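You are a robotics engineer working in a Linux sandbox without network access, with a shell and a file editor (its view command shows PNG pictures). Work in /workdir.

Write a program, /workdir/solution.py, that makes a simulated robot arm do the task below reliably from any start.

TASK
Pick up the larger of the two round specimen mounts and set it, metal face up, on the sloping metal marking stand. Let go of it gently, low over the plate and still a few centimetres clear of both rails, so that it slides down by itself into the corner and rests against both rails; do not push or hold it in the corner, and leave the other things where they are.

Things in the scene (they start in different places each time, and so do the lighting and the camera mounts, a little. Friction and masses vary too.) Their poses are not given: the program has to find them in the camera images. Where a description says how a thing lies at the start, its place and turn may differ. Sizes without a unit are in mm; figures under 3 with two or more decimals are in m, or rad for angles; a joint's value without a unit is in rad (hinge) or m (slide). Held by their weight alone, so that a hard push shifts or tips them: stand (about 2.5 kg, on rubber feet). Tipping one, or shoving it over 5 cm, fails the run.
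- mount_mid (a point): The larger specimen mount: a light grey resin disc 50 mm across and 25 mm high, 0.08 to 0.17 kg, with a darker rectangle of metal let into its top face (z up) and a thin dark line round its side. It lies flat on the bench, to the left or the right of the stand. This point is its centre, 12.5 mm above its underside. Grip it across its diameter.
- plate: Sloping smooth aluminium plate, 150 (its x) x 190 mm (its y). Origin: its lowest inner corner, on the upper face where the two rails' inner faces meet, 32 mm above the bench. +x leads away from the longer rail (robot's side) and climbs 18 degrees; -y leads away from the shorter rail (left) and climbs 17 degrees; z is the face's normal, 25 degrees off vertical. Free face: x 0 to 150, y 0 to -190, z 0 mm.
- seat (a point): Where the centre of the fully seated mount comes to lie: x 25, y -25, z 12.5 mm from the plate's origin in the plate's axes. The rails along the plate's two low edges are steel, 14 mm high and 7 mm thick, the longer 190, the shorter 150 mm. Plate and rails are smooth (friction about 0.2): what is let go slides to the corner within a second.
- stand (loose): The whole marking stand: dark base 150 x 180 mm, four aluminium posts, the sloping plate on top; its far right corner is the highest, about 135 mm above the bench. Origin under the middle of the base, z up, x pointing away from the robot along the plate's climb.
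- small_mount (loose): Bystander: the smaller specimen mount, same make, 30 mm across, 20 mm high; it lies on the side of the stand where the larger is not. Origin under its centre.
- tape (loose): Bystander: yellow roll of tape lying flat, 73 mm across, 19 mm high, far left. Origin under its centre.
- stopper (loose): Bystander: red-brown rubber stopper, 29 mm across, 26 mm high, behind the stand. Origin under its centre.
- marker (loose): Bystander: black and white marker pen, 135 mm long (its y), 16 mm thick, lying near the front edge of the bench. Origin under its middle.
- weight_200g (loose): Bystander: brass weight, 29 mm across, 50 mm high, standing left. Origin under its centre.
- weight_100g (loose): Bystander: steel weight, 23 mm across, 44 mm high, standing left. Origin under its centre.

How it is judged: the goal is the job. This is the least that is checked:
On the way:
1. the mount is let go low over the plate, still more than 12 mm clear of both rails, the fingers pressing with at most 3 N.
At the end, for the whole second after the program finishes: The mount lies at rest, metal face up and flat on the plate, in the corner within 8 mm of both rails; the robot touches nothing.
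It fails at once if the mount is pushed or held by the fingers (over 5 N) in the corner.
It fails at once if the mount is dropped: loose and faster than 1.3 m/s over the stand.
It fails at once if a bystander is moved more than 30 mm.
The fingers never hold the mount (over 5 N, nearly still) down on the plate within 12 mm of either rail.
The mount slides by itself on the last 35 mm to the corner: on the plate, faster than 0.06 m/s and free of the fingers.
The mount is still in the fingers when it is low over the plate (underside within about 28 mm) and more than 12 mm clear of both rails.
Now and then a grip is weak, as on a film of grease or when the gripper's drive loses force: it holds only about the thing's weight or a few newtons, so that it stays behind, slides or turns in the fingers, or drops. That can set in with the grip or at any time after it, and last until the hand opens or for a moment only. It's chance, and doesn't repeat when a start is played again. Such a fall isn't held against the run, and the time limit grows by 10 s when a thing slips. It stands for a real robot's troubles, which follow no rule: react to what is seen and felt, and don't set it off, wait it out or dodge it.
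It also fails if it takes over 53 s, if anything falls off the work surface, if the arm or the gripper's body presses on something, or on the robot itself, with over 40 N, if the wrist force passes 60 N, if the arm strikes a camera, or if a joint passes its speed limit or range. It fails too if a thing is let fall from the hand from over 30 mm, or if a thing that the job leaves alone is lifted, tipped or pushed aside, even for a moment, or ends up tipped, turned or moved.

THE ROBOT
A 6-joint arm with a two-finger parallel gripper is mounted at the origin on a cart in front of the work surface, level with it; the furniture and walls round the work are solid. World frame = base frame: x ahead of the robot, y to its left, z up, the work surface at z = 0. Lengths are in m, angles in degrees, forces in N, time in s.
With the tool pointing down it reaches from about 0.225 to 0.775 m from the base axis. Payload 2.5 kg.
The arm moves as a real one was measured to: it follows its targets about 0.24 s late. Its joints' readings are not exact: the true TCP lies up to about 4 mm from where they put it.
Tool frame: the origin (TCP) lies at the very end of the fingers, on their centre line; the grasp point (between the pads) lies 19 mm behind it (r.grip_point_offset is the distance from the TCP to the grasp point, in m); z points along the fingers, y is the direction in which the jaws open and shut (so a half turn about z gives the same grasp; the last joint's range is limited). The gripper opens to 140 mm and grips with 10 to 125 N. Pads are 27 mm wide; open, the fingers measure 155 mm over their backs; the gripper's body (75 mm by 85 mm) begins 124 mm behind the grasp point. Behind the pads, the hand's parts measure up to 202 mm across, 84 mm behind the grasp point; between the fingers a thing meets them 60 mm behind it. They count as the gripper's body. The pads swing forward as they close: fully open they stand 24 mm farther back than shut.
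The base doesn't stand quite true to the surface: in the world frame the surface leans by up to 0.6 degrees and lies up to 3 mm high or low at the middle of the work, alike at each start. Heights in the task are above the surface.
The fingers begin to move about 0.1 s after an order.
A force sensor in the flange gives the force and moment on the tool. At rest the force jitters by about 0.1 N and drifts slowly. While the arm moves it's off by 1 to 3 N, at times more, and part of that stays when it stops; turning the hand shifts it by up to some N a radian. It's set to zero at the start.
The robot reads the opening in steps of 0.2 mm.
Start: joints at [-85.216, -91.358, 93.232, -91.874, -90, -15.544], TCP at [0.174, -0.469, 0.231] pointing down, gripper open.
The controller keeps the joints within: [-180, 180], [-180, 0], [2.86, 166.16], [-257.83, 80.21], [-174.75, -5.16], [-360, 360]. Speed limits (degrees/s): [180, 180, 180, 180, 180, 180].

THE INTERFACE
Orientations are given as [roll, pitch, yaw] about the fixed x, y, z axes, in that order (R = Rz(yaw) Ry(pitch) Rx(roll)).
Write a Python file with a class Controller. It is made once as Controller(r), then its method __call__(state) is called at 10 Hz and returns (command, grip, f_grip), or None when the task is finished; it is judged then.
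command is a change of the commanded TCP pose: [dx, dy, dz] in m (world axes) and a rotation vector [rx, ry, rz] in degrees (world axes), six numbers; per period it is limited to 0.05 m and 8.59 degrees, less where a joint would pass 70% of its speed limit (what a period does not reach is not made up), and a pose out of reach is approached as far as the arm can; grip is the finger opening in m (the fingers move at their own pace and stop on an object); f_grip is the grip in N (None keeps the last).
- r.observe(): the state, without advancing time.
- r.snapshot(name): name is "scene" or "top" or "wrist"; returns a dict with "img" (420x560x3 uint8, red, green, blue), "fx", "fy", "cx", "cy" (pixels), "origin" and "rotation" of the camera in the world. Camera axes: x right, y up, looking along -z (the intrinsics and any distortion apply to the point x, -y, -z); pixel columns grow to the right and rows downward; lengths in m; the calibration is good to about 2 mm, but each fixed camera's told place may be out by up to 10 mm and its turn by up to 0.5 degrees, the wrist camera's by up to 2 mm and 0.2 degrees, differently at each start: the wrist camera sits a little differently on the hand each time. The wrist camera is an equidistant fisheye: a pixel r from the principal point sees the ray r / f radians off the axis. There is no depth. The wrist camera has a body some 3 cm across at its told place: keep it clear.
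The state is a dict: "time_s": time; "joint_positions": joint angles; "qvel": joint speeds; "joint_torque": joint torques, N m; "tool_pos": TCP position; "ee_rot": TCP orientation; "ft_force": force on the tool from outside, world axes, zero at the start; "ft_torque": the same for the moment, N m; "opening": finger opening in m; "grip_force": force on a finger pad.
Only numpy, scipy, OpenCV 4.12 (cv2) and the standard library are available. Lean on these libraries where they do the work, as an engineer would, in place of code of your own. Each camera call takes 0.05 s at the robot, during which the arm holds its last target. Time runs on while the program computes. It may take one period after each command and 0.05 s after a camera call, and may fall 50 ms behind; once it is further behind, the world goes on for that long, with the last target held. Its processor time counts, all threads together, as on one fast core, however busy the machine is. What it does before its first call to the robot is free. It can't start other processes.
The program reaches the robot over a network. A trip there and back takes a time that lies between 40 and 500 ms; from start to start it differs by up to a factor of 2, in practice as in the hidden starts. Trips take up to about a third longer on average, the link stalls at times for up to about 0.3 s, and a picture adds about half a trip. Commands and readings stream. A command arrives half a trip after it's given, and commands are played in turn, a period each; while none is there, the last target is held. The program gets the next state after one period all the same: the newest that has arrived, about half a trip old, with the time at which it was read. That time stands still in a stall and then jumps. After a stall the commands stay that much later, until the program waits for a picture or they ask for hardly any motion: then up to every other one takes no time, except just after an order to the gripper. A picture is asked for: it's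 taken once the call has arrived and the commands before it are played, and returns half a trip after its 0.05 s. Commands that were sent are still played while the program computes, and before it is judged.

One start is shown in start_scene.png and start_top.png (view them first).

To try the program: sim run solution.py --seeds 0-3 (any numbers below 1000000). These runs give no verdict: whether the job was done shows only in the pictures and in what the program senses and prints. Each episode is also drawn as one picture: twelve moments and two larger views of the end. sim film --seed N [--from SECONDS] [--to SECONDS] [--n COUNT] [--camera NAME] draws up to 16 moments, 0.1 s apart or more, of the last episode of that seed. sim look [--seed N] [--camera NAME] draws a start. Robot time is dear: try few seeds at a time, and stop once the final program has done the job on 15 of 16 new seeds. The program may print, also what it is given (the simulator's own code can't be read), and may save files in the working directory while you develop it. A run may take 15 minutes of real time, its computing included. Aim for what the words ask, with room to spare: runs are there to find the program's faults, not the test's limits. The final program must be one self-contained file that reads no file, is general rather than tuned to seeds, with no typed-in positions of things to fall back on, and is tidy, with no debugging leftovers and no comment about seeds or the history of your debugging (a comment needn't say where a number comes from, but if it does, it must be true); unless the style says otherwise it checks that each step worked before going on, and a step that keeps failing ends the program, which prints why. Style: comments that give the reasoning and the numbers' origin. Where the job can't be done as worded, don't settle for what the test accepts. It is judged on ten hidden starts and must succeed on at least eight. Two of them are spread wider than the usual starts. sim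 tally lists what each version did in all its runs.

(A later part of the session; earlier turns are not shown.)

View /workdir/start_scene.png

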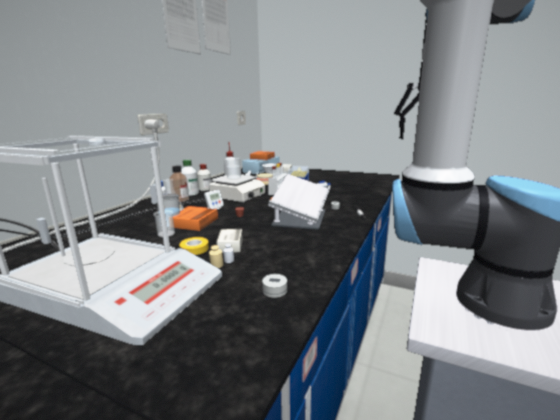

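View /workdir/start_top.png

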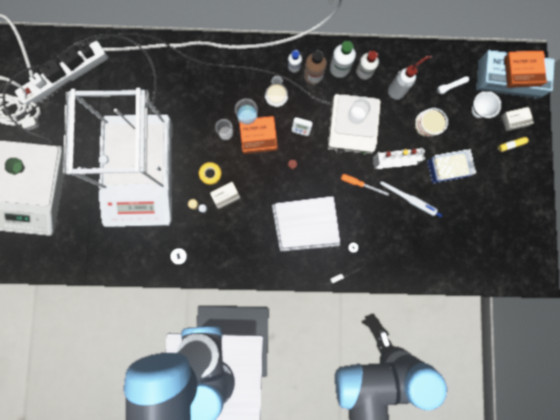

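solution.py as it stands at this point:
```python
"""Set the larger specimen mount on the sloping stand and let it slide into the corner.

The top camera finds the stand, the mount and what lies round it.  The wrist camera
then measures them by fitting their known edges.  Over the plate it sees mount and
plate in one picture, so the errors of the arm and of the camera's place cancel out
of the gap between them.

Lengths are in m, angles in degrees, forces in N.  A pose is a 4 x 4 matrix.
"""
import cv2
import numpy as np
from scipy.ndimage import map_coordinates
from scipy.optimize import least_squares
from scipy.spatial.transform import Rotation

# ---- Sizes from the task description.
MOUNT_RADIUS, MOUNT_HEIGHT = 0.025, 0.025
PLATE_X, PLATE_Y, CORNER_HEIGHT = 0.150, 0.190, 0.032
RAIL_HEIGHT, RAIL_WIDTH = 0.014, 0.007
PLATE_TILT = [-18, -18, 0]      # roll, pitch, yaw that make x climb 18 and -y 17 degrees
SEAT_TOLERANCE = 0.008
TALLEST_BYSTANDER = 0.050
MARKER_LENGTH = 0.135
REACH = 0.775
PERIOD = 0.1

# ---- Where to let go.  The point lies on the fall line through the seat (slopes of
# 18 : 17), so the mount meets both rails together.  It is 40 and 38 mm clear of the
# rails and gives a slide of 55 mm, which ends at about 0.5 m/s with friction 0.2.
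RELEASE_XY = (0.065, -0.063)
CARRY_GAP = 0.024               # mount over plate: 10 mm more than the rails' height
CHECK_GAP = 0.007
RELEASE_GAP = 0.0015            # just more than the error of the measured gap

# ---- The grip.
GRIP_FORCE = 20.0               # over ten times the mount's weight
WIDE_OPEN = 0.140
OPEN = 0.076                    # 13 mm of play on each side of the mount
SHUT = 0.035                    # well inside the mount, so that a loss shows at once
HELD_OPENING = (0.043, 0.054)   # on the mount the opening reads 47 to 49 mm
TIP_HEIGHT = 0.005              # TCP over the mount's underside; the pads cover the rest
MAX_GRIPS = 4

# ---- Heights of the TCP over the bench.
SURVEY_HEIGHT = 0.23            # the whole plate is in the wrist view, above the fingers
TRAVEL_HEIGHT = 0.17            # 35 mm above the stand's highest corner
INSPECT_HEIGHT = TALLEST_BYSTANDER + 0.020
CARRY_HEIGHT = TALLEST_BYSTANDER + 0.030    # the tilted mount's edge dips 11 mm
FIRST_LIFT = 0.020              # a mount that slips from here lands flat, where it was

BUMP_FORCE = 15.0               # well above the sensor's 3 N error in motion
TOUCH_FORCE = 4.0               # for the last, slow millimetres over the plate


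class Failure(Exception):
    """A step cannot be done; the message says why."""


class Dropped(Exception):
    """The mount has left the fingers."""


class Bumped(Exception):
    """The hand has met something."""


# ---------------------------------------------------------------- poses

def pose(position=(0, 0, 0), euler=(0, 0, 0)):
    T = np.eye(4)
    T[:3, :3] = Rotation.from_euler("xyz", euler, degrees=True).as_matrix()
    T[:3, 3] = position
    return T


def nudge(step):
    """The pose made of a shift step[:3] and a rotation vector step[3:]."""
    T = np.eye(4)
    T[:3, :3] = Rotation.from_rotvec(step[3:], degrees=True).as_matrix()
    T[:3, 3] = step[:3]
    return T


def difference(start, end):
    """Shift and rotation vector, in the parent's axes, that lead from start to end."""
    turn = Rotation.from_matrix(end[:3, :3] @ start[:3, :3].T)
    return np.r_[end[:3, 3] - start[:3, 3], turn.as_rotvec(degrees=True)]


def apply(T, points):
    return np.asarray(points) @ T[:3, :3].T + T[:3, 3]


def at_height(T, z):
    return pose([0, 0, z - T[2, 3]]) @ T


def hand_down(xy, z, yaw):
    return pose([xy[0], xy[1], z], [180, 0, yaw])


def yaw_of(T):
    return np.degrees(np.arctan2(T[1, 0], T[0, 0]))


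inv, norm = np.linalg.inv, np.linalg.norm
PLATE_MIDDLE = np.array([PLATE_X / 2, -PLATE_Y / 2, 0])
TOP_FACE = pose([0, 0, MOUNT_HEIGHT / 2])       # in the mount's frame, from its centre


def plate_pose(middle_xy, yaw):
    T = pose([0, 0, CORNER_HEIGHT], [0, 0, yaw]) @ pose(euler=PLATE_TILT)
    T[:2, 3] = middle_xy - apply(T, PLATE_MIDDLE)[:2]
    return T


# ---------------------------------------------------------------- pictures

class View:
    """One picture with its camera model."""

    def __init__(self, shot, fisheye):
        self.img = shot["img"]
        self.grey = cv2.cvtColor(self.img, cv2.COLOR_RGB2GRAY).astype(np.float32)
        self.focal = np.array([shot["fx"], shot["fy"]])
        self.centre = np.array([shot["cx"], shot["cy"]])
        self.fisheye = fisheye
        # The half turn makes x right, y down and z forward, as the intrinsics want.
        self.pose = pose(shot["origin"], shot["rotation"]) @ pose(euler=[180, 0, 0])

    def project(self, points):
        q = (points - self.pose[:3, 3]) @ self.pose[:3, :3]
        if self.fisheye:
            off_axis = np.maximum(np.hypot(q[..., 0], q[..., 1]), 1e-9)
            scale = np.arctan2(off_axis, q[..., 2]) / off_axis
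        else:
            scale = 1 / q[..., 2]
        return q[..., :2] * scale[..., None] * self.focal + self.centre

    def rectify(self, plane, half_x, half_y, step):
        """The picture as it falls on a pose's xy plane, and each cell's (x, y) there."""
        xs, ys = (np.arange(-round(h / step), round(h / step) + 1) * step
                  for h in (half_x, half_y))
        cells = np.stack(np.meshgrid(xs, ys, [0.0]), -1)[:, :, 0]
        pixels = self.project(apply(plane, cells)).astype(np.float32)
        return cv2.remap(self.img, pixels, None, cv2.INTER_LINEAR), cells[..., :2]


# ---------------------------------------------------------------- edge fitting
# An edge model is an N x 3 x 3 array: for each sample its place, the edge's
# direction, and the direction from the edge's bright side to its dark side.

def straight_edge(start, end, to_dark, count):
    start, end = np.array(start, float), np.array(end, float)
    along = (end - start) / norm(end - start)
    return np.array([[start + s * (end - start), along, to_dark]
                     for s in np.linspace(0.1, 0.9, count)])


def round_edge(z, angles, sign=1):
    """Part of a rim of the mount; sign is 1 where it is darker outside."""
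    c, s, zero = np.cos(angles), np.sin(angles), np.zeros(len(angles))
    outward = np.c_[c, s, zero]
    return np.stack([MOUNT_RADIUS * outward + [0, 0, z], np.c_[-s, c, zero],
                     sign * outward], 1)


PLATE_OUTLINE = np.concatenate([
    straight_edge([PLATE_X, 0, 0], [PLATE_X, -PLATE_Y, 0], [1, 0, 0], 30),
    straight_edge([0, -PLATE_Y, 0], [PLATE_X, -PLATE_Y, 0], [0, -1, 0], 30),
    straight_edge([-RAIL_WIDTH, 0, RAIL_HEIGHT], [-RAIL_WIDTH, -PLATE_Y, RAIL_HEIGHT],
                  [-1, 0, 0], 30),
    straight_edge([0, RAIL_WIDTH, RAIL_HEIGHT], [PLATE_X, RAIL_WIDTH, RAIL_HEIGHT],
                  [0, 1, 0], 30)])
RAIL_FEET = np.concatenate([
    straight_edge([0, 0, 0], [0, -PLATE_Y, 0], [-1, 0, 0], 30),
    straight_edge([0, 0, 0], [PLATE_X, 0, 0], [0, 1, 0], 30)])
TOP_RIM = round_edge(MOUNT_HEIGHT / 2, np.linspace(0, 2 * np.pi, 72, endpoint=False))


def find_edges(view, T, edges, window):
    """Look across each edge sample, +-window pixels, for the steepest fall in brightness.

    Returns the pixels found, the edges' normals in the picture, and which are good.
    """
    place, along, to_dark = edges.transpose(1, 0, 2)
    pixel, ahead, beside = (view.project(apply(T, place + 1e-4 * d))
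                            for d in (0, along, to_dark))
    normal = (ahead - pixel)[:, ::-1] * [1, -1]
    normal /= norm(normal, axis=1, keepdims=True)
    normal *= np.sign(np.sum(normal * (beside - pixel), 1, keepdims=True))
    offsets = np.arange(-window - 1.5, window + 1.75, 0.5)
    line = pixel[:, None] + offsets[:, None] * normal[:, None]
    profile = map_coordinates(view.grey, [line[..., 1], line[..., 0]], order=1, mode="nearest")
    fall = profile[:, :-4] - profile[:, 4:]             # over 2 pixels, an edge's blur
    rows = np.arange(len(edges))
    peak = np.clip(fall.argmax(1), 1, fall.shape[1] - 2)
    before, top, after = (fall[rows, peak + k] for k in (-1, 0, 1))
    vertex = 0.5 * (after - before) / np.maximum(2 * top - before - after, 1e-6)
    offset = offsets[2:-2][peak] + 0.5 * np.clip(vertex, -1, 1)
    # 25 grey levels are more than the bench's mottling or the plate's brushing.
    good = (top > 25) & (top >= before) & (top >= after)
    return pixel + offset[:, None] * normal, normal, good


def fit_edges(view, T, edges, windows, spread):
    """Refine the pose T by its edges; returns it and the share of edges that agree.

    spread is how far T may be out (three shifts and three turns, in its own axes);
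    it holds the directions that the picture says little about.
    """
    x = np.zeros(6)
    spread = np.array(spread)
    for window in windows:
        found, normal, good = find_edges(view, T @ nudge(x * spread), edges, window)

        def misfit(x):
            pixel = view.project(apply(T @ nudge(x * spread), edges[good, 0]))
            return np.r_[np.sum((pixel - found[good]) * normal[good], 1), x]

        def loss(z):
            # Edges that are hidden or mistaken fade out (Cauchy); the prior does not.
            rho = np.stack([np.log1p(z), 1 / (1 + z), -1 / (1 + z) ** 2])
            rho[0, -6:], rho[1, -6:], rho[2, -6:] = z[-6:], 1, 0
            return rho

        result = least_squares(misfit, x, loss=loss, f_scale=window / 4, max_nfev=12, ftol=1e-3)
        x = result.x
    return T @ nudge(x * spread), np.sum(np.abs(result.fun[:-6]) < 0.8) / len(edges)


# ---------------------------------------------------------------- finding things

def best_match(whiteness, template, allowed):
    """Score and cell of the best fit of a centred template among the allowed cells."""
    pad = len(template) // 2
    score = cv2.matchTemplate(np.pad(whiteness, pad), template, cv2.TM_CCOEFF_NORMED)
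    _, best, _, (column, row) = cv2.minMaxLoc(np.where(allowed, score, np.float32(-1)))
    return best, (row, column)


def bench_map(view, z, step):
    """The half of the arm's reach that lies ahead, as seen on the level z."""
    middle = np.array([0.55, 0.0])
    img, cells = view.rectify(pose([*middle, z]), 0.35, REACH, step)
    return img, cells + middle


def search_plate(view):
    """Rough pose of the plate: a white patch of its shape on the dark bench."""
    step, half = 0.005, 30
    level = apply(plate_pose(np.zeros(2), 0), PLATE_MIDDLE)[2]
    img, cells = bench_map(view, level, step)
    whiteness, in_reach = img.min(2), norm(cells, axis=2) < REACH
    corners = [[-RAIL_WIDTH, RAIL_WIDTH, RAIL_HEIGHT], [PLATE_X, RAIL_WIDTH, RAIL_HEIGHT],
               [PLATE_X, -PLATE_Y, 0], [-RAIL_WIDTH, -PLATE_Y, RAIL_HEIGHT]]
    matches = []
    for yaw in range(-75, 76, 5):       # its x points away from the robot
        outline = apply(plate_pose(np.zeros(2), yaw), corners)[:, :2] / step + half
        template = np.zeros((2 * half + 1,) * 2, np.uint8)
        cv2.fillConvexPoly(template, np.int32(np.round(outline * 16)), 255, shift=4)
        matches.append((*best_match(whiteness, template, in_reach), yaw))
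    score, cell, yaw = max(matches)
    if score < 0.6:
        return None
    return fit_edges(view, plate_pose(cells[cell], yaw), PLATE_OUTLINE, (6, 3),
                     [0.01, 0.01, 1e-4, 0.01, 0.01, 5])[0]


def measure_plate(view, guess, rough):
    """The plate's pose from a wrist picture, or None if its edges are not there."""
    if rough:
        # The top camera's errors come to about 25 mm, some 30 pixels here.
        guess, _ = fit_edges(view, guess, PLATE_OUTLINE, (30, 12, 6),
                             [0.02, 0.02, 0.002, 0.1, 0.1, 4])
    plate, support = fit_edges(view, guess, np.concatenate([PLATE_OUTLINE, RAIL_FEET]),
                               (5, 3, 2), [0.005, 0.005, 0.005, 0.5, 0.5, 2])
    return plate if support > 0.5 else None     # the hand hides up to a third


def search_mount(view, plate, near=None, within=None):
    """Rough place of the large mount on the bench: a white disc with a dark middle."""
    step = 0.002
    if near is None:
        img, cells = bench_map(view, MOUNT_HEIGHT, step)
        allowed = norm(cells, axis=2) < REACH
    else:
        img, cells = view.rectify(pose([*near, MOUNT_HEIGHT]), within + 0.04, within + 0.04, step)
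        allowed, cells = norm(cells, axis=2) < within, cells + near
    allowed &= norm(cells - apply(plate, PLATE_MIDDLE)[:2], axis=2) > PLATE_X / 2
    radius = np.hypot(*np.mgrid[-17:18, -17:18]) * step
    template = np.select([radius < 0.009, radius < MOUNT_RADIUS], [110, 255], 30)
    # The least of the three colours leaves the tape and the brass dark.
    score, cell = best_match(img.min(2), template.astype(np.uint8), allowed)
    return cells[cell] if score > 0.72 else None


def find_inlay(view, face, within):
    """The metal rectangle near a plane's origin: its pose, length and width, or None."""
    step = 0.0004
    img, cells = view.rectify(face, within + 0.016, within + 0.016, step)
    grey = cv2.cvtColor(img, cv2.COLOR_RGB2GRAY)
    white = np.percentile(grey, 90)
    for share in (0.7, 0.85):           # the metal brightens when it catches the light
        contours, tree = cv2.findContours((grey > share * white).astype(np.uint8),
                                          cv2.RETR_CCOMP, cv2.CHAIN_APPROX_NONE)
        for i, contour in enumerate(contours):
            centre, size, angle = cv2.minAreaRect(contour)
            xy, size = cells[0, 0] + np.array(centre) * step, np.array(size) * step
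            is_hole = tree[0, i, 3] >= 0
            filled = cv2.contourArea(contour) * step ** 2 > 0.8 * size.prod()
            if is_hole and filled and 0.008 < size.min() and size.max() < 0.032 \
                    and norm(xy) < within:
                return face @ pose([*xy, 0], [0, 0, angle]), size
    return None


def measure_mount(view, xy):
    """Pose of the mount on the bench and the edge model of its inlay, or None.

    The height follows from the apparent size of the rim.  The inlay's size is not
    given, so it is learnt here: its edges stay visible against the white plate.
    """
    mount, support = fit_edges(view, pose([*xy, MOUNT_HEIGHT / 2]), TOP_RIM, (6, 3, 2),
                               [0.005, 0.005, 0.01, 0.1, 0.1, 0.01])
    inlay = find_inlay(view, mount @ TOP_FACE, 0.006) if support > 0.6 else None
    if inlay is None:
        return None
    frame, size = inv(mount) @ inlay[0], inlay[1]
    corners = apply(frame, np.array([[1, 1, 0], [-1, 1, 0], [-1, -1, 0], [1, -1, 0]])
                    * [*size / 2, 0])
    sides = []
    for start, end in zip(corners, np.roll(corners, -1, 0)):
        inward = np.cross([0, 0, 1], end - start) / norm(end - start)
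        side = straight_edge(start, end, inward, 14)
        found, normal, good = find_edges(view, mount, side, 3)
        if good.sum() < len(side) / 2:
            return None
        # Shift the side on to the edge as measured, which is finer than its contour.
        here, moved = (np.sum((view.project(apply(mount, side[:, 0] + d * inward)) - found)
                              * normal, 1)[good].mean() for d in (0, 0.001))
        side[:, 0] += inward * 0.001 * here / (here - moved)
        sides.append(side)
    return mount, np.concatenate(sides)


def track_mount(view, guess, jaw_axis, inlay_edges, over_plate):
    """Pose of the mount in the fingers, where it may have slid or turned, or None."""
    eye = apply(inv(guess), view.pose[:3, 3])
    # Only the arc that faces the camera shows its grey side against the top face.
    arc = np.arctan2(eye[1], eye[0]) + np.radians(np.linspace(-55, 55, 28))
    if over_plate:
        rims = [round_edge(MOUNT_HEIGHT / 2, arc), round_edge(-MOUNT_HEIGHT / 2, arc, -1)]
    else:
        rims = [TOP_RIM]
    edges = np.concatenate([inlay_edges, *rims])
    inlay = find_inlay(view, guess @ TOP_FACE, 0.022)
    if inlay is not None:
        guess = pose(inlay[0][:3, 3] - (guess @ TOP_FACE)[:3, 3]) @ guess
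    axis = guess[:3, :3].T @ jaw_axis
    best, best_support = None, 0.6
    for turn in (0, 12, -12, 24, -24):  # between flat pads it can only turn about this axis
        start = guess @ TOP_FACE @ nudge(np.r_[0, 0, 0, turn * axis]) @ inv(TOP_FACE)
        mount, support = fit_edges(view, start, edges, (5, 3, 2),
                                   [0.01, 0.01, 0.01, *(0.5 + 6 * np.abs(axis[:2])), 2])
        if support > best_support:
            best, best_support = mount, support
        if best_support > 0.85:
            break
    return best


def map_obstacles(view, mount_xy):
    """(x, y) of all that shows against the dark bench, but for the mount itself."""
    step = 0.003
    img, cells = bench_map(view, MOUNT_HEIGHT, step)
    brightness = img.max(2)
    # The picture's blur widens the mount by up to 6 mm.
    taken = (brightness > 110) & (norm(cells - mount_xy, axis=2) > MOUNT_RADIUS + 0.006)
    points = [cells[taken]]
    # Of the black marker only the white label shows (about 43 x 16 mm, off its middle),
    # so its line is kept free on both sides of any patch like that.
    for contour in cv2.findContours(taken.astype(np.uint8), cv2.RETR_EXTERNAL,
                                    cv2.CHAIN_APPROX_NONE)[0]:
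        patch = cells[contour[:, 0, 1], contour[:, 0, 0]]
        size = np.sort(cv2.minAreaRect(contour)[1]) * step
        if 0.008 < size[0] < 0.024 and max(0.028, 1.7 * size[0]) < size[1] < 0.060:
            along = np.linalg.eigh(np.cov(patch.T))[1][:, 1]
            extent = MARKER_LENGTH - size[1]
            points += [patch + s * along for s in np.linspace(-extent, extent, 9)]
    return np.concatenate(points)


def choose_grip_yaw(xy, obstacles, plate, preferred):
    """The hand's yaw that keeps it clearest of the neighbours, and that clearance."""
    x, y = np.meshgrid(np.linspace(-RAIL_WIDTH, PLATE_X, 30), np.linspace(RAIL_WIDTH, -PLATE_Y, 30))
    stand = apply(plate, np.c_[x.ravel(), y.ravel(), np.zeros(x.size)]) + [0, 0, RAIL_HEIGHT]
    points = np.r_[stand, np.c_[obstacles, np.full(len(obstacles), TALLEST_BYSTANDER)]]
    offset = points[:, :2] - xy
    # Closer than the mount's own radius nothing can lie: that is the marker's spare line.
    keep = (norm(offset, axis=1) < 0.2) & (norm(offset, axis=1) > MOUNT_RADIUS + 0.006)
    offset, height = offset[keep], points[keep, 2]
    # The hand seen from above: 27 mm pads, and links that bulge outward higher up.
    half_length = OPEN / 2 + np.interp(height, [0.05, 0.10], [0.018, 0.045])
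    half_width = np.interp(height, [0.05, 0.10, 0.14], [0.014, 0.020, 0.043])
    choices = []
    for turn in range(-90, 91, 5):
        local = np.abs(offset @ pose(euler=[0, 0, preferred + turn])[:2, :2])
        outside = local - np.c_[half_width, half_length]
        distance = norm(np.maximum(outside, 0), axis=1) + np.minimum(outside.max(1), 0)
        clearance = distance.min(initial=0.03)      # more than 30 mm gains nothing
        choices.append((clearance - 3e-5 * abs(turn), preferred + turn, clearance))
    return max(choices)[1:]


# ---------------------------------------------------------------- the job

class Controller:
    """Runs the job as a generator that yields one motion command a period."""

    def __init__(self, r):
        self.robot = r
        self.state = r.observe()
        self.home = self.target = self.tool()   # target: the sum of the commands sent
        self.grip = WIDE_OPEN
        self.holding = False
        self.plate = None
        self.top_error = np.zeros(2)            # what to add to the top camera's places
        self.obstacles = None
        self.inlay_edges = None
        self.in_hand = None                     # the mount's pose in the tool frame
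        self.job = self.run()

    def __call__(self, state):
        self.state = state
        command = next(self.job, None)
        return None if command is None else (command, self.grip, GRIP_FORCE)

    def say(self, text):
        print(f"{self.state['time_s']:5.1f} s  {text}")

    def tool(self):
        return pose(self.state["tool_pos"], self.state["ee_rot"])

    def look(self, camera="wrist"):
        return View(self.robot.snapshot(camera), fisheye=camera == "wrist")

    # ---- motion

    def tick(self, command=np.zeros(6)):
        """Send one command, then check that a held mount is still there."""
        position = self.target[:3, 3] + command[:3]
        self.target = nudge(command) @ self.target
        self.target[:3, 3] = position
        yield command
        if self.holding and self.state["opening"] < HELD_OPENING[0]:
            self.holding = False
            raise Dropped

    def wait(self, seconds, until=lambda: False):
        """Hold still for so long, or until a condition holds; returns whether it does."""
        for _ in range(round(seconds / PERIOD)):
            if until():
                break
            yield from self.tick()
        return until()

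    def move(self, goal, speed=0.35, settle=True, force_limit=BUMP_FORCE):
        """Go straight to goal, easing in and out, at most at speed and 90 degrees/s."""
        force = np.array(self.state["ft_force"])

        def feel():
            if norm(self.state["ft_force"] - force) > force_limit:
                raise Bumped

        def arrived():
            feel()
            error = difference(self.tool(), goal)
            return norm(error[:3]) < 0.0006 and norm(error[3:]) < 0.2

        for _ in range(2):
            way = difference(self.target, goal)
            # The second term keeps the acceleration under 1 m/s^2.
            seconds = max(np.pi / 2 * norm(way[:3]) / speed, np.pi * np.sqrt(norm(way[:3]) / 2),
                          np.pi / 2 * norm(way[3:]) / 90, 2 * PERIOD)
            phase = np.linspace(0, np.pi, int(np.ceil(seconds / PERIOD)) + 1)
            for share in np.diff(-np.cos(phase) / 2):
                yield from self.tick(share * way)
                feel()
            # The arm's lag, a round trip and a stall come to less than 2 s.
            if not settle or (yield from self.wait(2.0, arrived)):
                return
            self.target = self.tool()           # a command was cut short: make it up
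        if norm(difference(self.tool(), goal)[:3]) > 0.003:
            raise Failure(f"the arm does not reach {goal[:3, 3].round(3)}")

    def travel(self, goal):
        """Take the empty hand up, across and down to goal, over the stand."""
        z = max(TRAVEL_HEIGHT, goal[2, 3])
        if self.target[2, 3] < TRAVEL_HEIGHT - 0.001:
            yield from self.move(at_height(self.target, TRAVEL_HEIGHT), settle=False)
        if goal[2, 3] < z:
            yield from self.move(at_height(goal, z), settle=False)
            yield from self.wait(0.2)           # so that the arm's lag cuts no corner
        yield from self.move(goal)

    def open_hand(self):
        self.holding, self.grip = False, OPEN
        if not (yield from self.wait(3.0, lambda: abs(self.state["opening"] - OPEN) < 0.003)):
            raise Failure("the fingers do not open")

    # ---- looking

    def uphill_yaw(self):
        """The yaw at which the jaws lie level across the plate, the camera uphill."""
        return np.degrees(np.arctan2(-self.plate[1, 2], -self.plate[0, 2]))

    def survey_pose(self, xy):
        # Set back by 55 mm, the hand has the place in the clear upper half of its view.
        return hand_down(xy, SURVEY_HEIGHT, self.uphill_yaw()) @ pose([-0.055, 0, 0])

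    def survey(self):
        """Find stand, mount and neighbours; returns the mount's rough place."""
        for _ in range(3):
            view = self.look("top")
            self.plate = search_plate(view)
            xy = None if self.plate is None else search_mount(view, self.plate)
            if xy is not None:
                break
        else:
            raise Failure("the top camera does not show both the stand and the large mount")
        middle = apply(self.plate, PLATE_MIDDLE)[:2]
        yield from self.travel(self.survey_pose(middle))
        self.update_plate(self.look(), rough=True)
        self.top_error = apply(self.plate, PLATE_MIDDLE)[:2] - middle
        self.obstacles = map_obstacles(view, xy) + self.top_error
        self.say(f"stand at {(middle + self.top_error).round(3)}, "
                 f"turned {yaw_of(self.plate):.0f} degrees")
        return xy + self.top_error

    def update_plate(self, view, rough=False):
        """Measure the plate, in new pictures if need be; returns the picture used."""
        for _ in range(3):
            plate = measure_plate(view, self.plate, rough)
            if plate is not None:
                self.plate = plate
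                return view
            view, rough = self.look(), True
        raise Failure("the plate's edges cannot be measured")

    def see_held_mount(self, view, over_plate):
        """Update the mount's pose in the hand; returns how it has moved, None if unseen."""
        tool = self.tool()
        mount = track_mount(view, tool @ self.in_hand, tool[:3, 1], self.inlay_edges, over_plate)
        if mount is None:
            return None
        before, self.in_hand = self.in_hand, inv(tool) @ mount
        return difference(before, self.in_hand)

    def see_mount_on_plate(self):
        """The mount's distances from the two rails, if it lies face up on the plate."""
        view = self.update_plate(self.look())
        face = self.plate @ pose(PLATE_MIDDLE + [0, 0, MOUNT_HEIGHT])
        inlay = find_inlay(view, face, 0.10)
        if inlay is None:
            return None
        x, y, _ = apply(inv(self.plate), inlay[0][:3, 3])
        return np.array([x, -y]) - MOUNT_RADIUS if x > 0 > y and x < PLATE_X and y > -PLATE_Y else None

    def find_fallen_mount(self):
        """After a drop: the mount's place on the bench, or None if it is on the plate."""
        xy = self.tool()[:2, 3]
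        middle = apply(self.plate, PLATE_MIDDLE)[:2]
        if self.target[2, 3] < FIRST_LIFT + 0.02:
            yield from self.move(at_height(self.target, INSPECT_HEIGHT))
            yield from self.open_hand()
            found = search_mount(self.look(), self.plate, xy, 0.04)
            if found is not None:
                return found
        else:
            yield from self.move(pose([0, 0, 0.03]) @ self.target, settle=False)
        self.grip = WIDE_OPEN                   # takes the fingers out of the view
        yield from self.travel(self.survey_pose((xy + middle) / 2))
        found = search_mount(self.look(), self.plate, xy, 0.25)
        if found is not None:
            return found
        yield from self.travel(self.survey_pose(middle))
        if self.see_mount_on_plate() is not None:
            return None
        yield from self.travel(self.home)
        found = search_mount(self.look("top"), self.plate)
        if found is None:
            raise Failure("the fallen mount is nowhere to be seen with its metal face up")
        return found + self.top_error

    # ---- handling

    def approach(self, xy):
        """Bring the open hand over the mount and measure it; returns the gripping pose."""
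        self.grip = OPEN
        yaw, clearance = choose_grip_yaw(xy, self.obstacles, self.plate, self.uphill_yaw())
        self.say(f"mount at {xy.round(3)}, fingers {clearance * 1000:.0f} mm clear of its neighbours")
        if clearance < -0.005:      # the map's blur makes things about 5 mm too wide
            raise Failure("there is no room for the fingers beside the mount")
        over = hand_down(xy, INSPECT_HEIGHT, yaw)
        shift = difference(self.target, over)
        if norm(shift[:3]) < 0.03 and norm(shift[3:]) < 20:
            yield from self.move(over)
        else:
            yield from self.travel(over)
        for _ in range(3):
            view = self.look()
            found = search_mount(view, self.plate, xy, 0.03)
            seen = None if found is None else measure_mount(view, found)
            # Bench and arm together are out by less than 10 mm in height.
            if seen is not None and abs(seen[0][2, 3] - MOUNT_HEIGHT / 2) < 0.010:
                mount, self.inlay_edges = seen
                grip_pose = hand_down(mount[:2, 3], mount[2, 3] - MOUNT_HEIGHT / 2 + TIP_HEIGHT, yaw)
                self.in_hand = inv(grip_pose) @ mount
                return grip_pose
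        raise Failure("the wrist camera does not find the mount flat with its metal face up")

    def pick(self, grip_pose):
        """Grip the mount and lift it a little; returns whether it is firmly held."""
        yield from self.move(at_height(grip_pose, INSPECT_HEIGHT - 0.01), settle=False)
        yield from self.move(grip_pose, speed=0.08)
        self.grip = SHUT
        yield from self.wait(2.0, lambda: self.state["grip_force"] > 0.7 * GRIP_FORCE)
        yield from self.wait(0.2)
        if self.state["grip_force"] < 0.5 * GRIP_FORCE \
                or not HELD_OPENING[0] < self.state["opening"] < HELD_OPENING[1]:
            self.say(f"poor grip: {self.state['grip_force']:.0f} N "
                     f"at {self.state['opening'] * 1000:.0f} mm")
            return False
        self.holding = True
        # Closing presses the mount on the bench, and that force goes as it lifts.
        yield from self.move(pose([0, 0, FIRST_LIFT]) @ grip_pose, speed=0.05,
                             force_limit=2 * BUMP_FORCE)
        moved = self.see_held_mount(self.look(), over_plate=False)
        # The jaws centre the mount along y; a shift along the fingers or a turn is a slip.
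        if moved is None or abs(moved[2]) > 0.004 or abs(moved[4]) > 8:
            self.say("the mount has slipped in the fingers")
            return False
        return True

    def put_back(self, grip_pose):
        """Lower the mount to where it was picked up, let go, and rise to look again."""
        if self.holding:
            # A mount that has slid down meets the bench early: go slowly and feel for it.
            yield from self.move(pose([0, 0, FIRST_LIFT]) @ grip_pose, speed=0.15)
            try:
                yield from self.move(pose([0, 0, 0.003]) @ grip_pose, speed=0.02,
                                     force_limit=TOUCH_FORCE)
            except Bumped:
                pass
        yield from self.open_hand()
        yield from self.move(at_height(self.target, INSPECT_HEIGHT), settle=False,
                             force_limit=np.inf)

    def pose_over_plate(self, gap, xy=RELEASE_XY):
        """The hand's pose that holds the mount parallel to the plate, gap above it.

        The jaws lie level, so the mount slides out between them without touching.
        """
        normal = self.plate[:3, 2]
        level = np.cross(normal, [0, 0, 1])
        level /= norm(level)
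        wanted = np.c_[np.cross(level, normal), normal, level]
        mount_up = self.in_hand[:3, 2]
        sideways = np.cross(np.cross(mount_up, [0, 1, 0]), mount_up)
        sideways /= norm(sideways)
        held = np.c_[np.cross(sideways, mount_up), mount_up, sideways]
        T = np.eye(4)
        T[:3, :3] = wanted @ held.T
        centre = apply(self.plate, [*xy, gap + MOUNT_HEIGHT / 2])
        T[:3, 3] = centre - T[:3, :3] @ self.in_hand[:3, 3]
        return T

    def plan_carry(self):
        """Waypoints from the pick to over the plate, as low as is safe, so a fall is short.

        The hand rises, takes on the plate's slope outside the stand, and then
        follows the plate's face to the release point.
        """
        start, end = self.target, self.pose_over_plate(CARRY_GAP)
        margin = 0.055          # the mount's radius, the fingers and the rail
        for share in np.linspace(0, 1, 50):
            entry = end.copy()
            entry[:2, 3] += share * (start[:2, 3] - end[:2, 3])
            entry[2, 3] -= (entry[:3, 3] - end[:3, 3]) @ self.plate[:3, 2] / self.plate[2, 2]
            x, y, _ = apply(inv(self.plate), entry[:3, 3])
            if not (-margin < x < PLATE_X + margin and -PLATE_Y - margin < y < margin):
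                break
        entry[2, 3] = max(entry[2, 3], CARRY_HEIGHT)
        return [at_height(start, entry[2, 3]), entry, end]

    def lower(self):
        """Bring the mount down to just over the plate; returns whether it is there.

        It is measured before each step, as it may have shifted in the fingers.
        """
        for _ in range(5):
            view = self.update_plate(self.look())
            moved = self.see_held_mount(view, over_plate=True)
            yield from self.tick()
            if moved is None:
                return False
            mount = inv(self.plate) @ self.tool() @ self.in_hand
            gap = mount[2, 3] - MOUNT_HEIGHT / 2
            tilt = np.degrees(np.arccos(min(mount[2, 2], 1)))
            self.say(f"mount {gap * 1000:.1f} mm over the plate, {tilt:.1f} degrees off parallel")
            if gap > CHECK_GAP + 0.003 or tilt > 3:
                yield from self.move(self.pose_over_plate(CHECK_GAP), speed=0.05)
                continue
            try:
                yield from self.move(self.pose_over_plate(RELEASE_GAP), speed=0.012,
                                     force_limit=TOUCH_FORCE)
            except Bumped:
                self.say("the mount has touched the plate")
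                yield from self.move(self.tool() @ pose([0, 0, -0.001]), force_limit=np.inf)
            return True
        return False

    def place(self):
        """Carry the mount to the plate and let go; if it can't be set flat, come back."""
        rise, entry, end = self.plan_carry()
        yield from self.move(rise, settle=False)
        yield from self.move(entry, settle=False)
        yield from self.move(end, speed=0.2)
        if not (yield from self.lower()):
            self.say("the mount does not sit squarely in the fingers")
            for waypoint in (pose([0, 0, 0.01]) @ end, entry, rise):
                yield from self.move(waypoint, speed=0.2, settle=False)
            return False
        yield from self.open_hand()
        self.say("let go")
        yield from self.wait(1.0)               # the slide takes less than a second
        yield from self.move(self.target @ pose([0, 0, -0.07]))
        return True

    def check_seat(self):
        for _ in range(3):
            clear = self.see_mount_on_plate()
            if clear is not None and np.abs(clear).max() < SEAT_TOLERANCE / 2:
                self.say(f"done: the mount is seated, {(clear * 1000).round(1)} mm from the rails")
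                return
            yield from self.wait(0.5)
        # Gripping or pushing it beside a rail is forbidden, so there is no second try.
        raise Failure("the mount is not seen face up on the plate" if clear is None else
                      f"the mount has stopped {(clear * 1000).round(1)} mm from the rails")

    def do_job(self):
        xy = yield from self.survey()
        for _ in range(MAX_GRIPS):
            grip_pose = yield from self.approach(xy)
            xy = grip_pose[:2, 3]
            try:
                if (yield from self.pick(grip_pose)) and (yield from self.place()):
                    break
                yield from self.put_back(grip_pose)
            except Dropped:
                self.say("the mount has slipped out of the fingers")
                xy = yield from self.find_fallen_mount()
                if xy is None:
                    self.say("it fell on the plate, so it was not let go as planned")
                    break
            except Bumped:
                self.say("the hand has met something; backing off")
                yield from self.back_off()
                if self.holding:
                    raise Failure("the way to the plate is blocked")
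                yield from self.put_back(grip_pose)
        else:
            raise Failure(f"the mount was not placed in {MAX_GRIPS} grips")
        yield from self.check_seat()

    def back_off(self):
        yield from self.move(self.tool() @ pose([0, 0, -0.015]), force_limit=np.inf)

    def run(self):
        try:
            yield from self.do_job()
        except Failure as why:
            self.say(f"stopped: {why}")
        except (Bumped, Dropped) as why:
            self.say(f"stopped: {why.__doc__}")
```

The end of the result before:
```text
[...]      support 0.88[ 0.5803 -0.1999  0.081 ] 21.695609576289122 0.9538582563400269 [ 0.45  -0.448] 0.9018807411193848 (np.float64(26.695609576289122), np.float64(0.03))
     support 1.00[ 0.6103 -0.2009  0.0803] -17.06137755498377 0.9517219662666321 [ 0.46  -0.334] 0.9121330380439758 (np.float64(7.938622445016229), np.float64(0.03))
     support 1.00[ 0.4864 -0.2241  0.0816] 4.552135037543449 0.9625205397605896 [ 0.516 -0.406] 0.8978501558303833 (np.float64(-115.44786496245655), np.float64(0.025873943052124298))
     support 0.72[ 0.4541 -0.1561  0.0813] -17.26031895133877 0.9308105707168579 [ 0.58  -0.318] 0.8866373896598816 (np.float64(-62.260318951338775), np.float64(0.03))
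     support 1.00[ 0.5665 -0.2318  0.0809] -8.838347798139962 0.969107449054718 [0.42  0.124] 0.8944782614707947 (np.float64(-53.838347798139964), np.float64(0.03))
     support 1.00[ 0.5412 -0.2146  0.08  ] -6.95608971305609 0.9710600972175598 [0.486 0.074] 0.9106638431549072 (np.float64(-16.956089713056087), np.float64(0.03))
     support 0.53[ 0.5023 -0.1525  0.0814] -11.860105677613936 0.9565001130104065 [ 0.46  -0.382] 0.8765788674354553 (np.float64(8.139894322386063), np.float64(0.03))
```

```bash
cd /workdir; cat > off2.py <<'E'
from solution import *
import solution as S, pickle
np.set_printoptions(precision=2,suppress=True,linewidth=220)
d,log=pickle.load(open('d/p1_6.pkl','rb'))
V={k:View(v[0],'top' not in k) for k,v in d.items()}; TL={k:pose(v[1]['tool_pos'],v[1]['ee_rot']) for k,v in d.items()}
pl=measure_plate(V['stand'],search_plate(V['top']),True)
def res(v,T,E):
    f,n,g=find_edges(v,T,E,3); r=np.sum((f-v.project(apply(T,E[:,0])))*n,1); r[~g]=np.nan; return r
E=np.concatenate([PLATE_OUTLINE,RAIL_FEET])
for k in ('stand','low','rel','end'):
    p=measure_plate(V[k],pl,False); print(k); print(res(V[k],p,E).reshape(6,30).round(1))
m,ed=measure_mount(V['m3'],np.array([.452,.056])); print(res(V['m3'],m,TOP_RIM))
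r=res(V['m3'],m,TOP_RIM); print(np.abs(np.fft.rfft(r)).round(1))
arc=np.radians(np.linspace(-55,55,20)-82); print(res(V['m3'],m,round_edge(-.0125,arc)))
ih=inv(TL['m3'])@m
mm=track_mount(V['low'],TL['low']@ih,TL['low'][:3,1],ed,True)
e=apply(inv(mm),V['low'].pose[:3,3]); arc=np.arctan2(e[1],e[0])+np.radians(np.linspace(-55,55,28))
print(res(V['low'],mm,ed).reshape(4,-1)); print(res(V['low'],mm,round_edge(.0125,arc))); print(res(V['low'],mm,round_edge(-.0125,arc,-1)))
E
python3 off2.py
```

```text
stand
[[ 0.1  0.   0.2  0.   0.   0.1  0.   0.1 -0.   0.  -0.   0.   0.1  0.   0.1  0.1  0.  -0.  -0.  -0.   0.  -0.1  0.  -0.1  0.   0.   0.   0.   0.  -0. ]
 [-0.   0.   0.2  0.2  0.1 -0.   0.1  0.   0.1 -0.  -0.   0.1  0.   0.   0.1  0.   0.   0.1 -0.1 -0.1  0.1 -0.  -0.   0.1  0.  -0.1 -0.1 -0.  -0.1  0. ]
 [-0.3 -0.5  nan -0.5 -0.5 -0.4 -0.5 -0.3 -0.4 -0.2 -0.4 -0.4 -0.4 -0.3 -0.2 -0.3 -0.3 -0.3 -0.2 -0.2 -0.3 -0.2 -0.3 -0.3 -0.2 -0.1 -0.3  nan -0.2 -0.1]
 [-0.7 -0.8 -0.7  nan -0.5 -0.6 -0.6 -0.6 -0.5 -0.6 -0.5 -0.4 -0.4 -0.4 -0.5 -0.4 -0.5 -0.4 -0.3 -0.3 -0.4 -0.4 -0.4 -0.2 -0.2  nan -0.2 -0.3 -0.1 -0.1]
 [ 0.2  0.7  0.2  0.7  0.3  0.8  0.5  0.9  0.5  0.8  0.7  0.6  0.8  0.5  0.6  0.9  0.9  0.9  1.   0.9  0.7  0.7  0.9  1.1  1.   0.5  1.1  1.1  0.9  0.9]
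 [ 0.4  0.3  0.3  0.2  0.4  0.3  0.5  0.4  0.4  0.5  0.4  0.4  0.6  0.5  0.8  0.8  0.5  0.6  0.8  0.6  0.7  0.7  0.8  0.7  0.9  0.9  0.9  1.   1.   1.1]]
low
[[ 0.1 -0.2 -0.2  0.  -0.1 -0.1  0.  -0.1  0.  -0.1  0.1 -0.1  0.   0.1  0.1  0.1 -0.1  0.1 -0.1  0.1  0.  -0.   0.   0.1  0.1  0.   0.1 -0.   0.2 -0. ]
 [-0.1  0.1 -0.1 -0.  -0.1 -0.   0.  -0.1  0.1 -0.1 -0.   0.1 -0.3  0.   0.1 -0.3  0.1 -0.  -0.   0.1  0.   0.   0.2  0.1 -0.1  0.   0.2  0.  -0.1  0. ]
 [-1.5 -1.4 -1.  -1.5 -1.4 -1.3 -1.4  nan  nan  nan  nan  nan  nan  nan -1.3 -1.  -1.4 -1.3 -1.3 -1.3 -1.3 -1.2 -1.2 -1.2 -1.2 -1.2 -1.1 -0.5 -1.  -1.2]
 [ nan  nan  nan  nan  nan  nan  nan  nan  nan  nan  nan  nan  nan  nan  nan  nan  nan  nan  nan  nan -1.6 -1.5 -1.8 -1.6 -1.5 -1.3 -1.6 -1.5 -1.4 -1.5]
 [ 0.2  0.1  0.3 -0.   0.4  0.2  0.2 -0.9  nan  nan  nan  nan  nan  2.8  0.3  0.4  0.2  0.5  0.5  0.3  0.6  0.3  0.4  0.6  0.4  0.4  0.6  0.4  0.3  0.6]
 [-0.2  0.3 -1.7  nan  nan  nan  nan  nan  nan  nan  nan  nan  nan  nan  nan  0.1 -0.   0.   0.2 -0.1  0.2 -0.   0.1  0.2  0.2  0.2  0.2  0.2  0.2  0.2]]
rel
[[-0.  -0.3  0.  -0.   0.1 -0.1 -0.1  0.1 -0.   0.1 -0.   0.1 -0.1  0.   0.1  0.  -0.2  0.   0.1 -0.1  0.1  0.  -0.   0.1  0.   0.1 -0.   0.1 -0.1 -0. ]
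 [ 0.  -0.  -0.   0.  -0.1  0.1 -0.1  0.1  0.1 -0.2  0.2 -0.1  0.   0.1 -0.1  0.1  0.1 -0.1  0.  -0.1  0.  -0.  -0.1  0.1 -0.3  0.   0.2  0.1 -0.2  0.1]
 [-0.2  0.  -1.8 -0.4 -0.2 -0.2 -0.3 -0.2 -0.2 -0.3 -0.2  nan  nan  nan  nan  nan  nan -0.2 -0.2 -0.1 -0.2 -0.2 -0.2 -0.1 -0.  -0.1 -0.2  0.3  0.  -0.1]
 [-0.3 -0.4 -0.3  0.2 -0.4 -0.2 -0.4 -0.3 -0.2 -0.3 -1.9  nan  nan  nan  nan  nan  nan  nan  nan  nan  nan -0.1 -0.2 -0.2 -0.2  0.2 -0.1 -0.1 -0.1 -0. ]
 [ nan  nan  nan  nan  1.5  1.5  1.2  1.3  1.4  1.1  1.5  nan  nan  nan  nan  nan  nan  1.3  1.7  1.7  1.4  1.6  1.4  1.3  1.6  1.4  1.3  1.7  1.5  1.4]
 [ nan  nan  nan  nan  nan  1.1  1.2  1.2  1.3  1.1  1.2  1.4  1.2  1.8  nan  nan  nan  nan  nan  nan  nan  1.8  1.6  1.5  1.6  1.6  1.5  1.5  1.4  1.6]]
end
[[-0.   0.2 -0.  -0.3 -0.1  0.  -0.1  0.   0.1 -0.  -0.   0.1 -0.1  0.   0.1  0.  -0.1  0.1 -0.  -0.1  0.1 -0.   0.1  0.1 -0.1  0.   0.2  0.   0.1  0.1]
 [ 0.  -0.1  0.   0.1 -0.  -0.  -0.3  0.   0.  -0.  -0.1  0.1 -0.1 -0.1 -0.   0.1  0.2 -0.1 -0.   0.   0.1 -0.2  0.   0.1 -0.   0.   0.   0.1 -0.   0.1]
 [-0.2 -0.3 -3.  -0.2 -0.2 -0.3 -0.3 -0.2 -0.2 -0.3 -0.1 -0.3  nan  nan  nan  nan  nan -0.2 -0.1 -0.1 -0.1 -0.3 -0.2 -0.1 -0.  -0.3 -0.1  0.2  0.  -0. ]
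 [-0.4 -0.4 -0.3 -0.  -0.2 -0.3 -0.3 -0.3 -0.2 -0.2 -0.2 -0.2 -0.2  nan  nan  nan  nan  nan -0.4 -0.1 -0.2 -0.2 -0.2 -0.2 -0.2  0.1 -0.  -0.1 -0.  -0.1]
 [ nan  nan  nan  nan  1.   1.3  1.1  0.9  1.3  1.2  1.1  1.2  1.1  1.8 -1.6  nan -0.9  1.1  1.2  1.3  1.3  1.1  1.5  1.   1.5  1.3  1.1  1.2  1.1  1.2]
 [ nan  nan  nan  nan  2.6 -3.2  0.8  0.9  0.9  0.9  1.1  0.8  1.2  1.  -0.   nan  nan  nan  nan  1.   1.2  1.1  1.2  1.1  1.2  1.2  1.1  1.3  1.2  1.2]]
[ 0.45  0.02 -0.14 -0.02  0.18 -0.09 -0.31  0.05  0.32  0.08 -0.07 -0.04  0.43  0.02 -0.32 -0.1   0.05 -0.2  -0.38 -0.11  0.02 -0.04 -0.28 -0.14  0.22 -0.03 -0.13 -0.02  0.33 -0.04 -0.04  0.28  0.5   0.08 -0.22  0.07
  0.38 -0.12 -0.25 -0.2   0.32  0.03 -0.14  0.11  0.31 -0.15 -0.17 -0.2   0.15 -0.06 -0.1  -0.26  0.32  0.04 -0.35  0.06  0.2  -0.34 -0.14  0.17  0.25 -0.18 -0.25 -0.03  0.2  -0.13 -0.08 -0.21  0.44  0.08 -0.07  0.09]
[0.1 0.1 2.7 1.6 1.4 1.6 1.4 1.8 0.8 0.6 0.3 0.2 0.7 1.2 0.4 1.2 1.2 0.3 8.5 0.5 0.3 1.2 1.2 1.8 0.6 0.8 0.9 0.8 0.9 0.6 0.7 0.8 0.9 0.5 0.6 0.9 3.2]
[ 0.16  0.01  0.07  0.44 -0.23 -0.37  0.06 -0.04 -0.27 -0.07  0.04 -0.28 -0.05  0.09  0.02  0.13  0.3   0.57  0.1  -0.45]
[[ 0.    0.11  0.09 -0.29 -0.01  0.05 -0.02  0.   -0.32 -0.19 -0.01 -0.02 -0.02 -0.31]
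 [ 0.03  0.05  0.09  0.    0.01  0.05  0.11  0.12  0.01  0.08  0.25 -0.28 -0.27  0.01]
 [-0.02 -0.07 -0.04  0.25 -0.21 -0.02 -0.09 -0.11 -0.06 -0.01  0.26 -0.3   0.   -0.09]
 [ 0.   -0.07 -0.02  0.03  0.   -0.03  0.01  0.05  0.09  0.07  0.1   0.17  0.26  0.18]]
[ 0.1  -0.12 -0.17 -0.06  0.15  0.   -0.1  -0.34 -0.02  0.17 -0.01 -0.05 -0.36  0.06  0.23  0.06 -0.06 -0.13  0.08  0.37 -0.15 -0.25 -0.18  0.04  0.32 -0.16  0.12  0.18]
[-0.32 -0.07 -0.11 -0.17 -0.35  0.31  0.27  0.45  0.21 -0.35  0.33  0.7   0.78  0.27  0.05  0.56  0.7   0.44  0.14 -0.41 -0.04  0.13 -0.02 -0.24 -0.44 -0.49 -0.11   nan]
```

```bash
cd /workdir; cat > off3.py <<'E'
exec(open('off2.py').read().split("E=np")[0])
def model(H,W,H2,W2): return np.concatenate([PLATE_OUTLINE[:60],RAIL_FEET,
 straight_edge([-W,0,H],[-W,-.19,H],[-1,0,0],30),straight_edge([0,W2,H2],[.15,W2,H2],[0,1,0],30),
 straight_edge([0,0,H],[0,-.19,H],[1,0,0],30),straight_edge([0,0,H2],[.15,0,H2],[0,-1,0],30)])
for k in ('stand','hover','low','rel','end'):
    v=V[k];p=measure_plate(v,pl,False); f,n,g=find_edges(v,p,model(.013,.007,.013,.007),3)
    def r(x): return np.sum((v.project(apply(p@nudge(x[:6]*[1e-3,1e-3,1e-3,1,1,1]),model(*x[6:]*1e-3)[:,0]))-f)*n,1)[g]
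    s=least_squares(r,[0]*6+[13,7,13,7],loss='cauchy',f_scale=.4); T=p@nudge(s.x[:6]*[1e-3,1e-3,1e-3,1,1,1])
    print(k,s.x[6:],T[:3,3]*1000,Rotation.from_matrix(T[:3,:3]).as_euler('xyz',degrees=True),np.median(abs(s.fun)),apply(T,[.065,-.063,0])*1000)
E
python3 off3.py
```

```text
stand [12.14  6.88 11.69  7.  ] [ 460.37 -139.75   32.76] [-18.4  -17.76  -5.49] 0.07321149740497437 [ 510.23 -204.61   71.51]
hover [12.27  6.71 11.6   6.73] [ 459.99 -139.81   30.28] [-18.25 -17.54  -5.65] 0.0735196839808624 [ 509.85 -204.87   68.67]
low [12.31  6.72 11.76  6.75] [ 460.1  -139.76   30.4 ] [-18.15 -17.55  -5.69] 0.06910484026889177 [ 509.95 -204.89   68.71]
rel [12.34  6.71 11.47  6.71] [ 459.95 -139.87   30.09] [-18.29 -17.64  -5.56] 0.07470460368575899 [ 509.84 -204.83   68.63]
end [12.01  6.71 11.04  6.73] [ 459.67 -139.67   30.31] [-18.27 -17.58  -5.61] 0.0815246096504354 [ 509.56 -204.69   68.77]
```

```bash
cd /workdir; python3 - <<'E'
s=open('solution.py').read()
s=s.replace("""# ---- Where to let go.""","""# ---- Sizes as the wrist camera shows them.  Range is judged from apparent size, so
# 1 % here is 2 mm there.
RAIL_TOP = 0.012                # the rails' top over the plate's face, by a fit to their edges
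RIM_RADIUS = 0.0248             # the rim shows 18 facets, which lie just inside the circle

# ---- Where to let go.""")
s=s.replace("np.stack([MOUNT_RADIUS * outward","np.stack([RIM_RADIUS * outward")
s=s.replace("""    straight_edge([-RAIL_WIDTH, 0, RAIL_HEIGHT], [-RAIL_WIDTH, -PLATE_Y, RAIL_HEIGHT],
                  [-1, 0, 0], 30),
    straight_edge([0, RAIL_WIDTH, RAIL_HEIGHT], [PLATE_X, RAIL_WIDTH, RAIL_HEIGHT],
                  [0, 1, 0], 30)])""","""    straight_edge([-RAIL_WIDTH, 0, RAIL_TOP], [-RAIL_WIDTH, -PLATE_Y, RAIL_TOP], [-1, 0, 0], 30),
    straight_edge([0, RAIL_WIDTH, RAIL_TOP], [PLATE_X, RAIL_WIDTH, RAIL_TOP], [0, 1, 0], 30)])""")
s=s.replace("support > 0.5 else None     # the hand hides up to a third","support > 0.45 else None    # the hand hides up to a third")
s=s.replace("""            # Bench and arm together are out by less than 10 mm in height.
            if seen is not None and abs(seen[0][2, 3] - MOUNT_HEIGHT / 2) < 0.010:""","""            # Bench, arm and camera together are out by less than 15 mm in height.
            if seen is not None and abs(seen[0][2, 3] - MOUNT_HEIGHT / 2) < 0.015:""")
open('solution.py','w').write(s)
E
python3 off.py | head -36
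cat > devtail.py <<'E'

import pickle
np.set_printoptions(precision=4,suppress=True,linewidth=150)
_fit=fit_edges; SUP=[]
def fit_edges(*a):
    r=_fit(*a); SUP.append(round(float(r[1]),2)); return r
class Dev(Controller):
    def __init__(s,r):
        s.shots=[]; s.log=[]; super().__init__(r)
    def look(s,camera='wrist'):
        sh=s.robot.snapshot(camera); s.shots.append((camera,sh,s.state)); return View(sh,camera=='wrist')
    def say(s,t):
        super().say(t+'   '+str(SUP)); SUP.clear()
    def see_held_mount(s,*a,**k):
        m=super().see_held_mount(*a,**k); print('      moved',m,'in_hand',s.in_hand[:3,3],s.state['opening'],round(s.state['grip_force'],1)); return m
    def pick(s,g):
        print('      grip at',g[:3,3],round(yaw_of(g))); return (yield from super().pick(g))
    def __call__(s,st):
        s.log.append((st,s.target.copy(),s.grip)); c=super().__call__(st)
        if c is None:
            n='/workdir/d/r_%05d.pkl'%(s.shots[0][1]['origin'][0]*1e5); print(n); pickle.dump((s.shots,s.log),open(n,'wb'))
        return c
Controller=Dev
E
cat > touch.py <<'E'
class Touch(Dev):
    def lower(s):
        ok=yield from super().lower()
        if ok:
            f0=np.array(s.state['ft_force']); n=s.plate[:3,2]; out=[]
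            for i in range(70):
                yield from s.tick(np.r_[-n*.0001,0,0,0])
                gap=(inv(s.plate)@s.tool()@s.in_hand)[2,3]-.0125; f=(s.state['ft_force']-f0)@n
                out.append((round(float(gap*1000),1),round(float(f),1)))
                if f>4: break
            print(out[-14:])
            yield from s.move(s.tool()@pose([0,0,-.001]),force_limit=99)
        return ok
Controller=Touch
E
cat solution.py devtail.py touch.py > dev.py; sim run dev.py --seeds 0-2
```

```text
     support 0.83
 top [ 462.8746 -142.8067   30.4855] [-17.86 -18.14  -5.44]
0.9713364243507385 0.03971495000000003
[0.452 0.052] 0.8978005647659302 0.05302045300000002
(-15, np.float64(0.03)) 0.022340966000000018
     support 0.97     support 0.99
 stand [ 460.3651 -139.7437   32.7018] [-18.31 -17.74  -5.53]
0.013730870999999922
     support 0.78
 hover [ 460.0341 -139.8746   30.3463] [-18.15 -17.48  -5.71]
[ 509.8998 -205.0268   68.5904]
     support 0.74
 low [ 460.1453 -139.8102   30.3584] [-18.14 -17.52  -5.72]
[ 509.9768 -204.9723   68.6301]
     support 0.77
 rel [ 460.0225 -139.9603   30.0507] [-18.26 -17.55  -5.64]
[ 509.8958 -205.0021   68.4723]
     support 0.85
 end [ 459.7514 -139.9397   30.0537] [-18.21 -17.54  -5.64]
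[ 509.6393 -205.0049   68.4166]
     support 1.00
 m1 0.94 [452.1771  55.6927   7.09  ] [-0. -0. -0.]
0.02336244049072266 0.014704383850097659 [ 0.     -0.      0.0125]
     support 1.00
 m3 0.92 [452.6003  56.3223   6.6086] [-0.  0. -0.]
0.02361287994384766 0.014704383850097657 [0.     0.0003 0.0125]
     support 0.90
 m4 0.91 [451.844   56.5758   6.1313] [ 0. -0.  0.]
0.023602877807617193 0.014813911437988282 [0.     0.0003 0.0125]
     support 1.00
 m2 0.94 [452.3754  56.0984   6.9389] [-0. -0. -0.]
0.023326664733886716 0.0147401611328125 [0.     0.0002 0.0125]

 ih [-1.3361  0.1154  1.0638] [180.    -0.   -98.04]
     support 0.95
 m4 [-1.8438  1.1172  2.2216] [-179.63    0.19  -97.89]
seed 0: ran (32.49 s, 0.06 s of it while the program computed)
  peaks (forces smoothed over 0.04 s; joint_speed as a share of its limit): {'wrist_N': 10.16, 'joint_speed': 0.51}
  printed:
      2.9 s  stand at [ 0.54  -0.299], turned -22 degrees   [0.57, 0.91, 0.99]
      2.9 s  mount at [ 0.492 -0.507], fingers 30 mm clear of its neighbours   []
          grip at [ 0.4921 -0.5098  0.0003] -69
          moved [ 0.0005  0.0009 -0.0011  0.4328  0.4294 -0.399 ] in_hand [ 0.0005  0.0009 -0.0086] 0.048792 20.2
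          moved [-0.0007  0.0001  0.0011 -0.0581 -1.0245  0.0214] in_hand [-0.0002  0.001  -0.0074] 0.048792 20.2
     19.9 s  mount 27.2 mm over the plate, 1.0 degrees off parallel   [1.0, 0.98, 0.78, 1.0]
          moved [ 0.0001 -0.      0.0001  0.0591  0.0108 -0.0812] in_hand [-0.0001  0.001  -0.0073] 0.048792 20.2
     21.7 s  mount 6.9 mm over the plate, 0.1 degrees off parallel   [0.82, 1.0]
    [(-1.0, -0.1), (-1.1, 0.0), (-1.2, -0.2), (-1.3, -0.0), (-1.4, -0.3), (-1.5, -0.5), (-1.6, 0.2), (-1.6, 0.6), (-1.7, 1.2), (-1.8, 2.0), (-1.8, 2.7), (-1.8, 2.7), (-1.8, 2.7), (-1.9, 5.8)]
     28.3 s  let go   []
     30.7 s  done: the mount is seated, [-0.5  0.2] mm from the rails   [0.77]
    /workdir/d/r_40096.pkl
seed 1: ran (26.89 s, 0.07 s of it while the program computed)
  peaks (forces smoothed over 0.04 s; joint_speed as a share of its limit): {'wrist_N': 6.28, 'joint_speed': 0.47}
  printed:
      3.0 s  stand at [ 0.545 -0.222], turned 21 degrees   [0.94, 0.97, 0.99]
      3.0 s  mount at [ 0.409 -0.468], fingers 30 mm clear of its neighbours   []
          grip at [ 0.4089 -0.4707  0.0003] 28
          moved [ 0.0001 -0.001  -0.0002  0.0828  0.4139 -0.1921] in_hand [ 0.0001 -0.001  -0.0077] 0.04864 20.1
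          moved [-0.0003  0.0006 -0.0001 -0.1182 -0.9561 -0.0955] in_hand [-0.0002 -0.0004 -0.0077] 0.04864 20.1
     16.8 s  mount 28.4 mm over the plate, 0.9 degrees off parallel   [1.0, 1.0, 0.84, 0.95]
          moved [-0.0001 -0.0005  0.0004 -0.0514 -0.0067 -0.0125] in_hand [-0.0003 -0.001  -0.0073] 0.04864 20.1
     18.5 s  mount 6.3 mm over the plate, 0.1 degrees off parallel   [0.83, 0.95]
    [(0.8, 0.0), (0.7, -0.1), (0.6, -0.2), (0.5, 0.4), (0.4, 0.2), (0.3, 0.2), (0.2, 0.6), (0.1, 0.3), (0.0, -0.2), (-0.1, 0.2), (-0.2, 1.2), (-0.2, 2.3), (-0.3, 3.6), (-0.4, 4.6)]
     22.9 s  let go   []
     25.2 s  done: the mount is seated, [-0.5  0.1] mm from the rails   [0.78]
    /workdir/d/r_39585.pkl
seed 2: ran (32.99 s, 0.07 s of it while the program computed)
  peaks (forces smoothed over 0.04 s; joint_speed as a share of its limit): {'wrist_N': 3.53, 'joint_speed': 0.61}
  printed:
      3.3 s  stand at [ 0.583 -0.216], turned -19 degrees   [0.5, 0.74, 0.99]
      3.3 s  mount at [ 0.424 -0.346], fingers 30 mm clear of its neighbours   []
          grip at [ 0.4254 -0.349  -0.0016] 4
          moved [-0.0002  0.0008 -0.0002 -0.0627 -0.3271 -0.0044] in_hand [-0.0002  0.0008 -0.0077] 0.048792 20.0
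          moved [-0.0003  0.0001  0.001   0.0586 -0.424  -0.2032] in_hand [-0.0005  0.0009 -0.0067] 0.048792 20.0
     19.5 s  mount 26.8 mm over the plate, 0.4 degrees off parallel   [1.0, 1.0, 0.72, 1.0]
          moved [ 0.     -0.      0.0005  0.0295  0.0186  0.0772] in_hand [-0.0005  0.0009 -0.0063] 0.048792 20.0
     21.3 s  mount 6.8 mm over the plate, 0.2 degrees off parallel   [0.78, 1.0]
    [(-1.7, 0.2), (-1.8, 0.2), (-1.9, 0.3), (-1.9, -0.1), (-2.1, 0.0), (-2.2, 0.3), (-2.3, 0.2), (-2.4, 0.2), (-2.5, 0.7), (-2.5, 1.5), (-2.5, 2.3), (-2.6, 3.1), (-2.7, 3.5), (-2.7, 4.0)]
     28.7 s  let go   []
     31.1 s  done: the mount is seated, [-0.3  0.4] mm from the rails   [0.76]
    /workdir/d/r_38534.pkl
seed 0 drawn, picture: /workdir/pics/film_6_0.png
seed 1 drawn, picture: /workdir/pics/film_6_1.png
seed 2 drawn, picture: /workdir/pics/film_6_2.png
3 run
```

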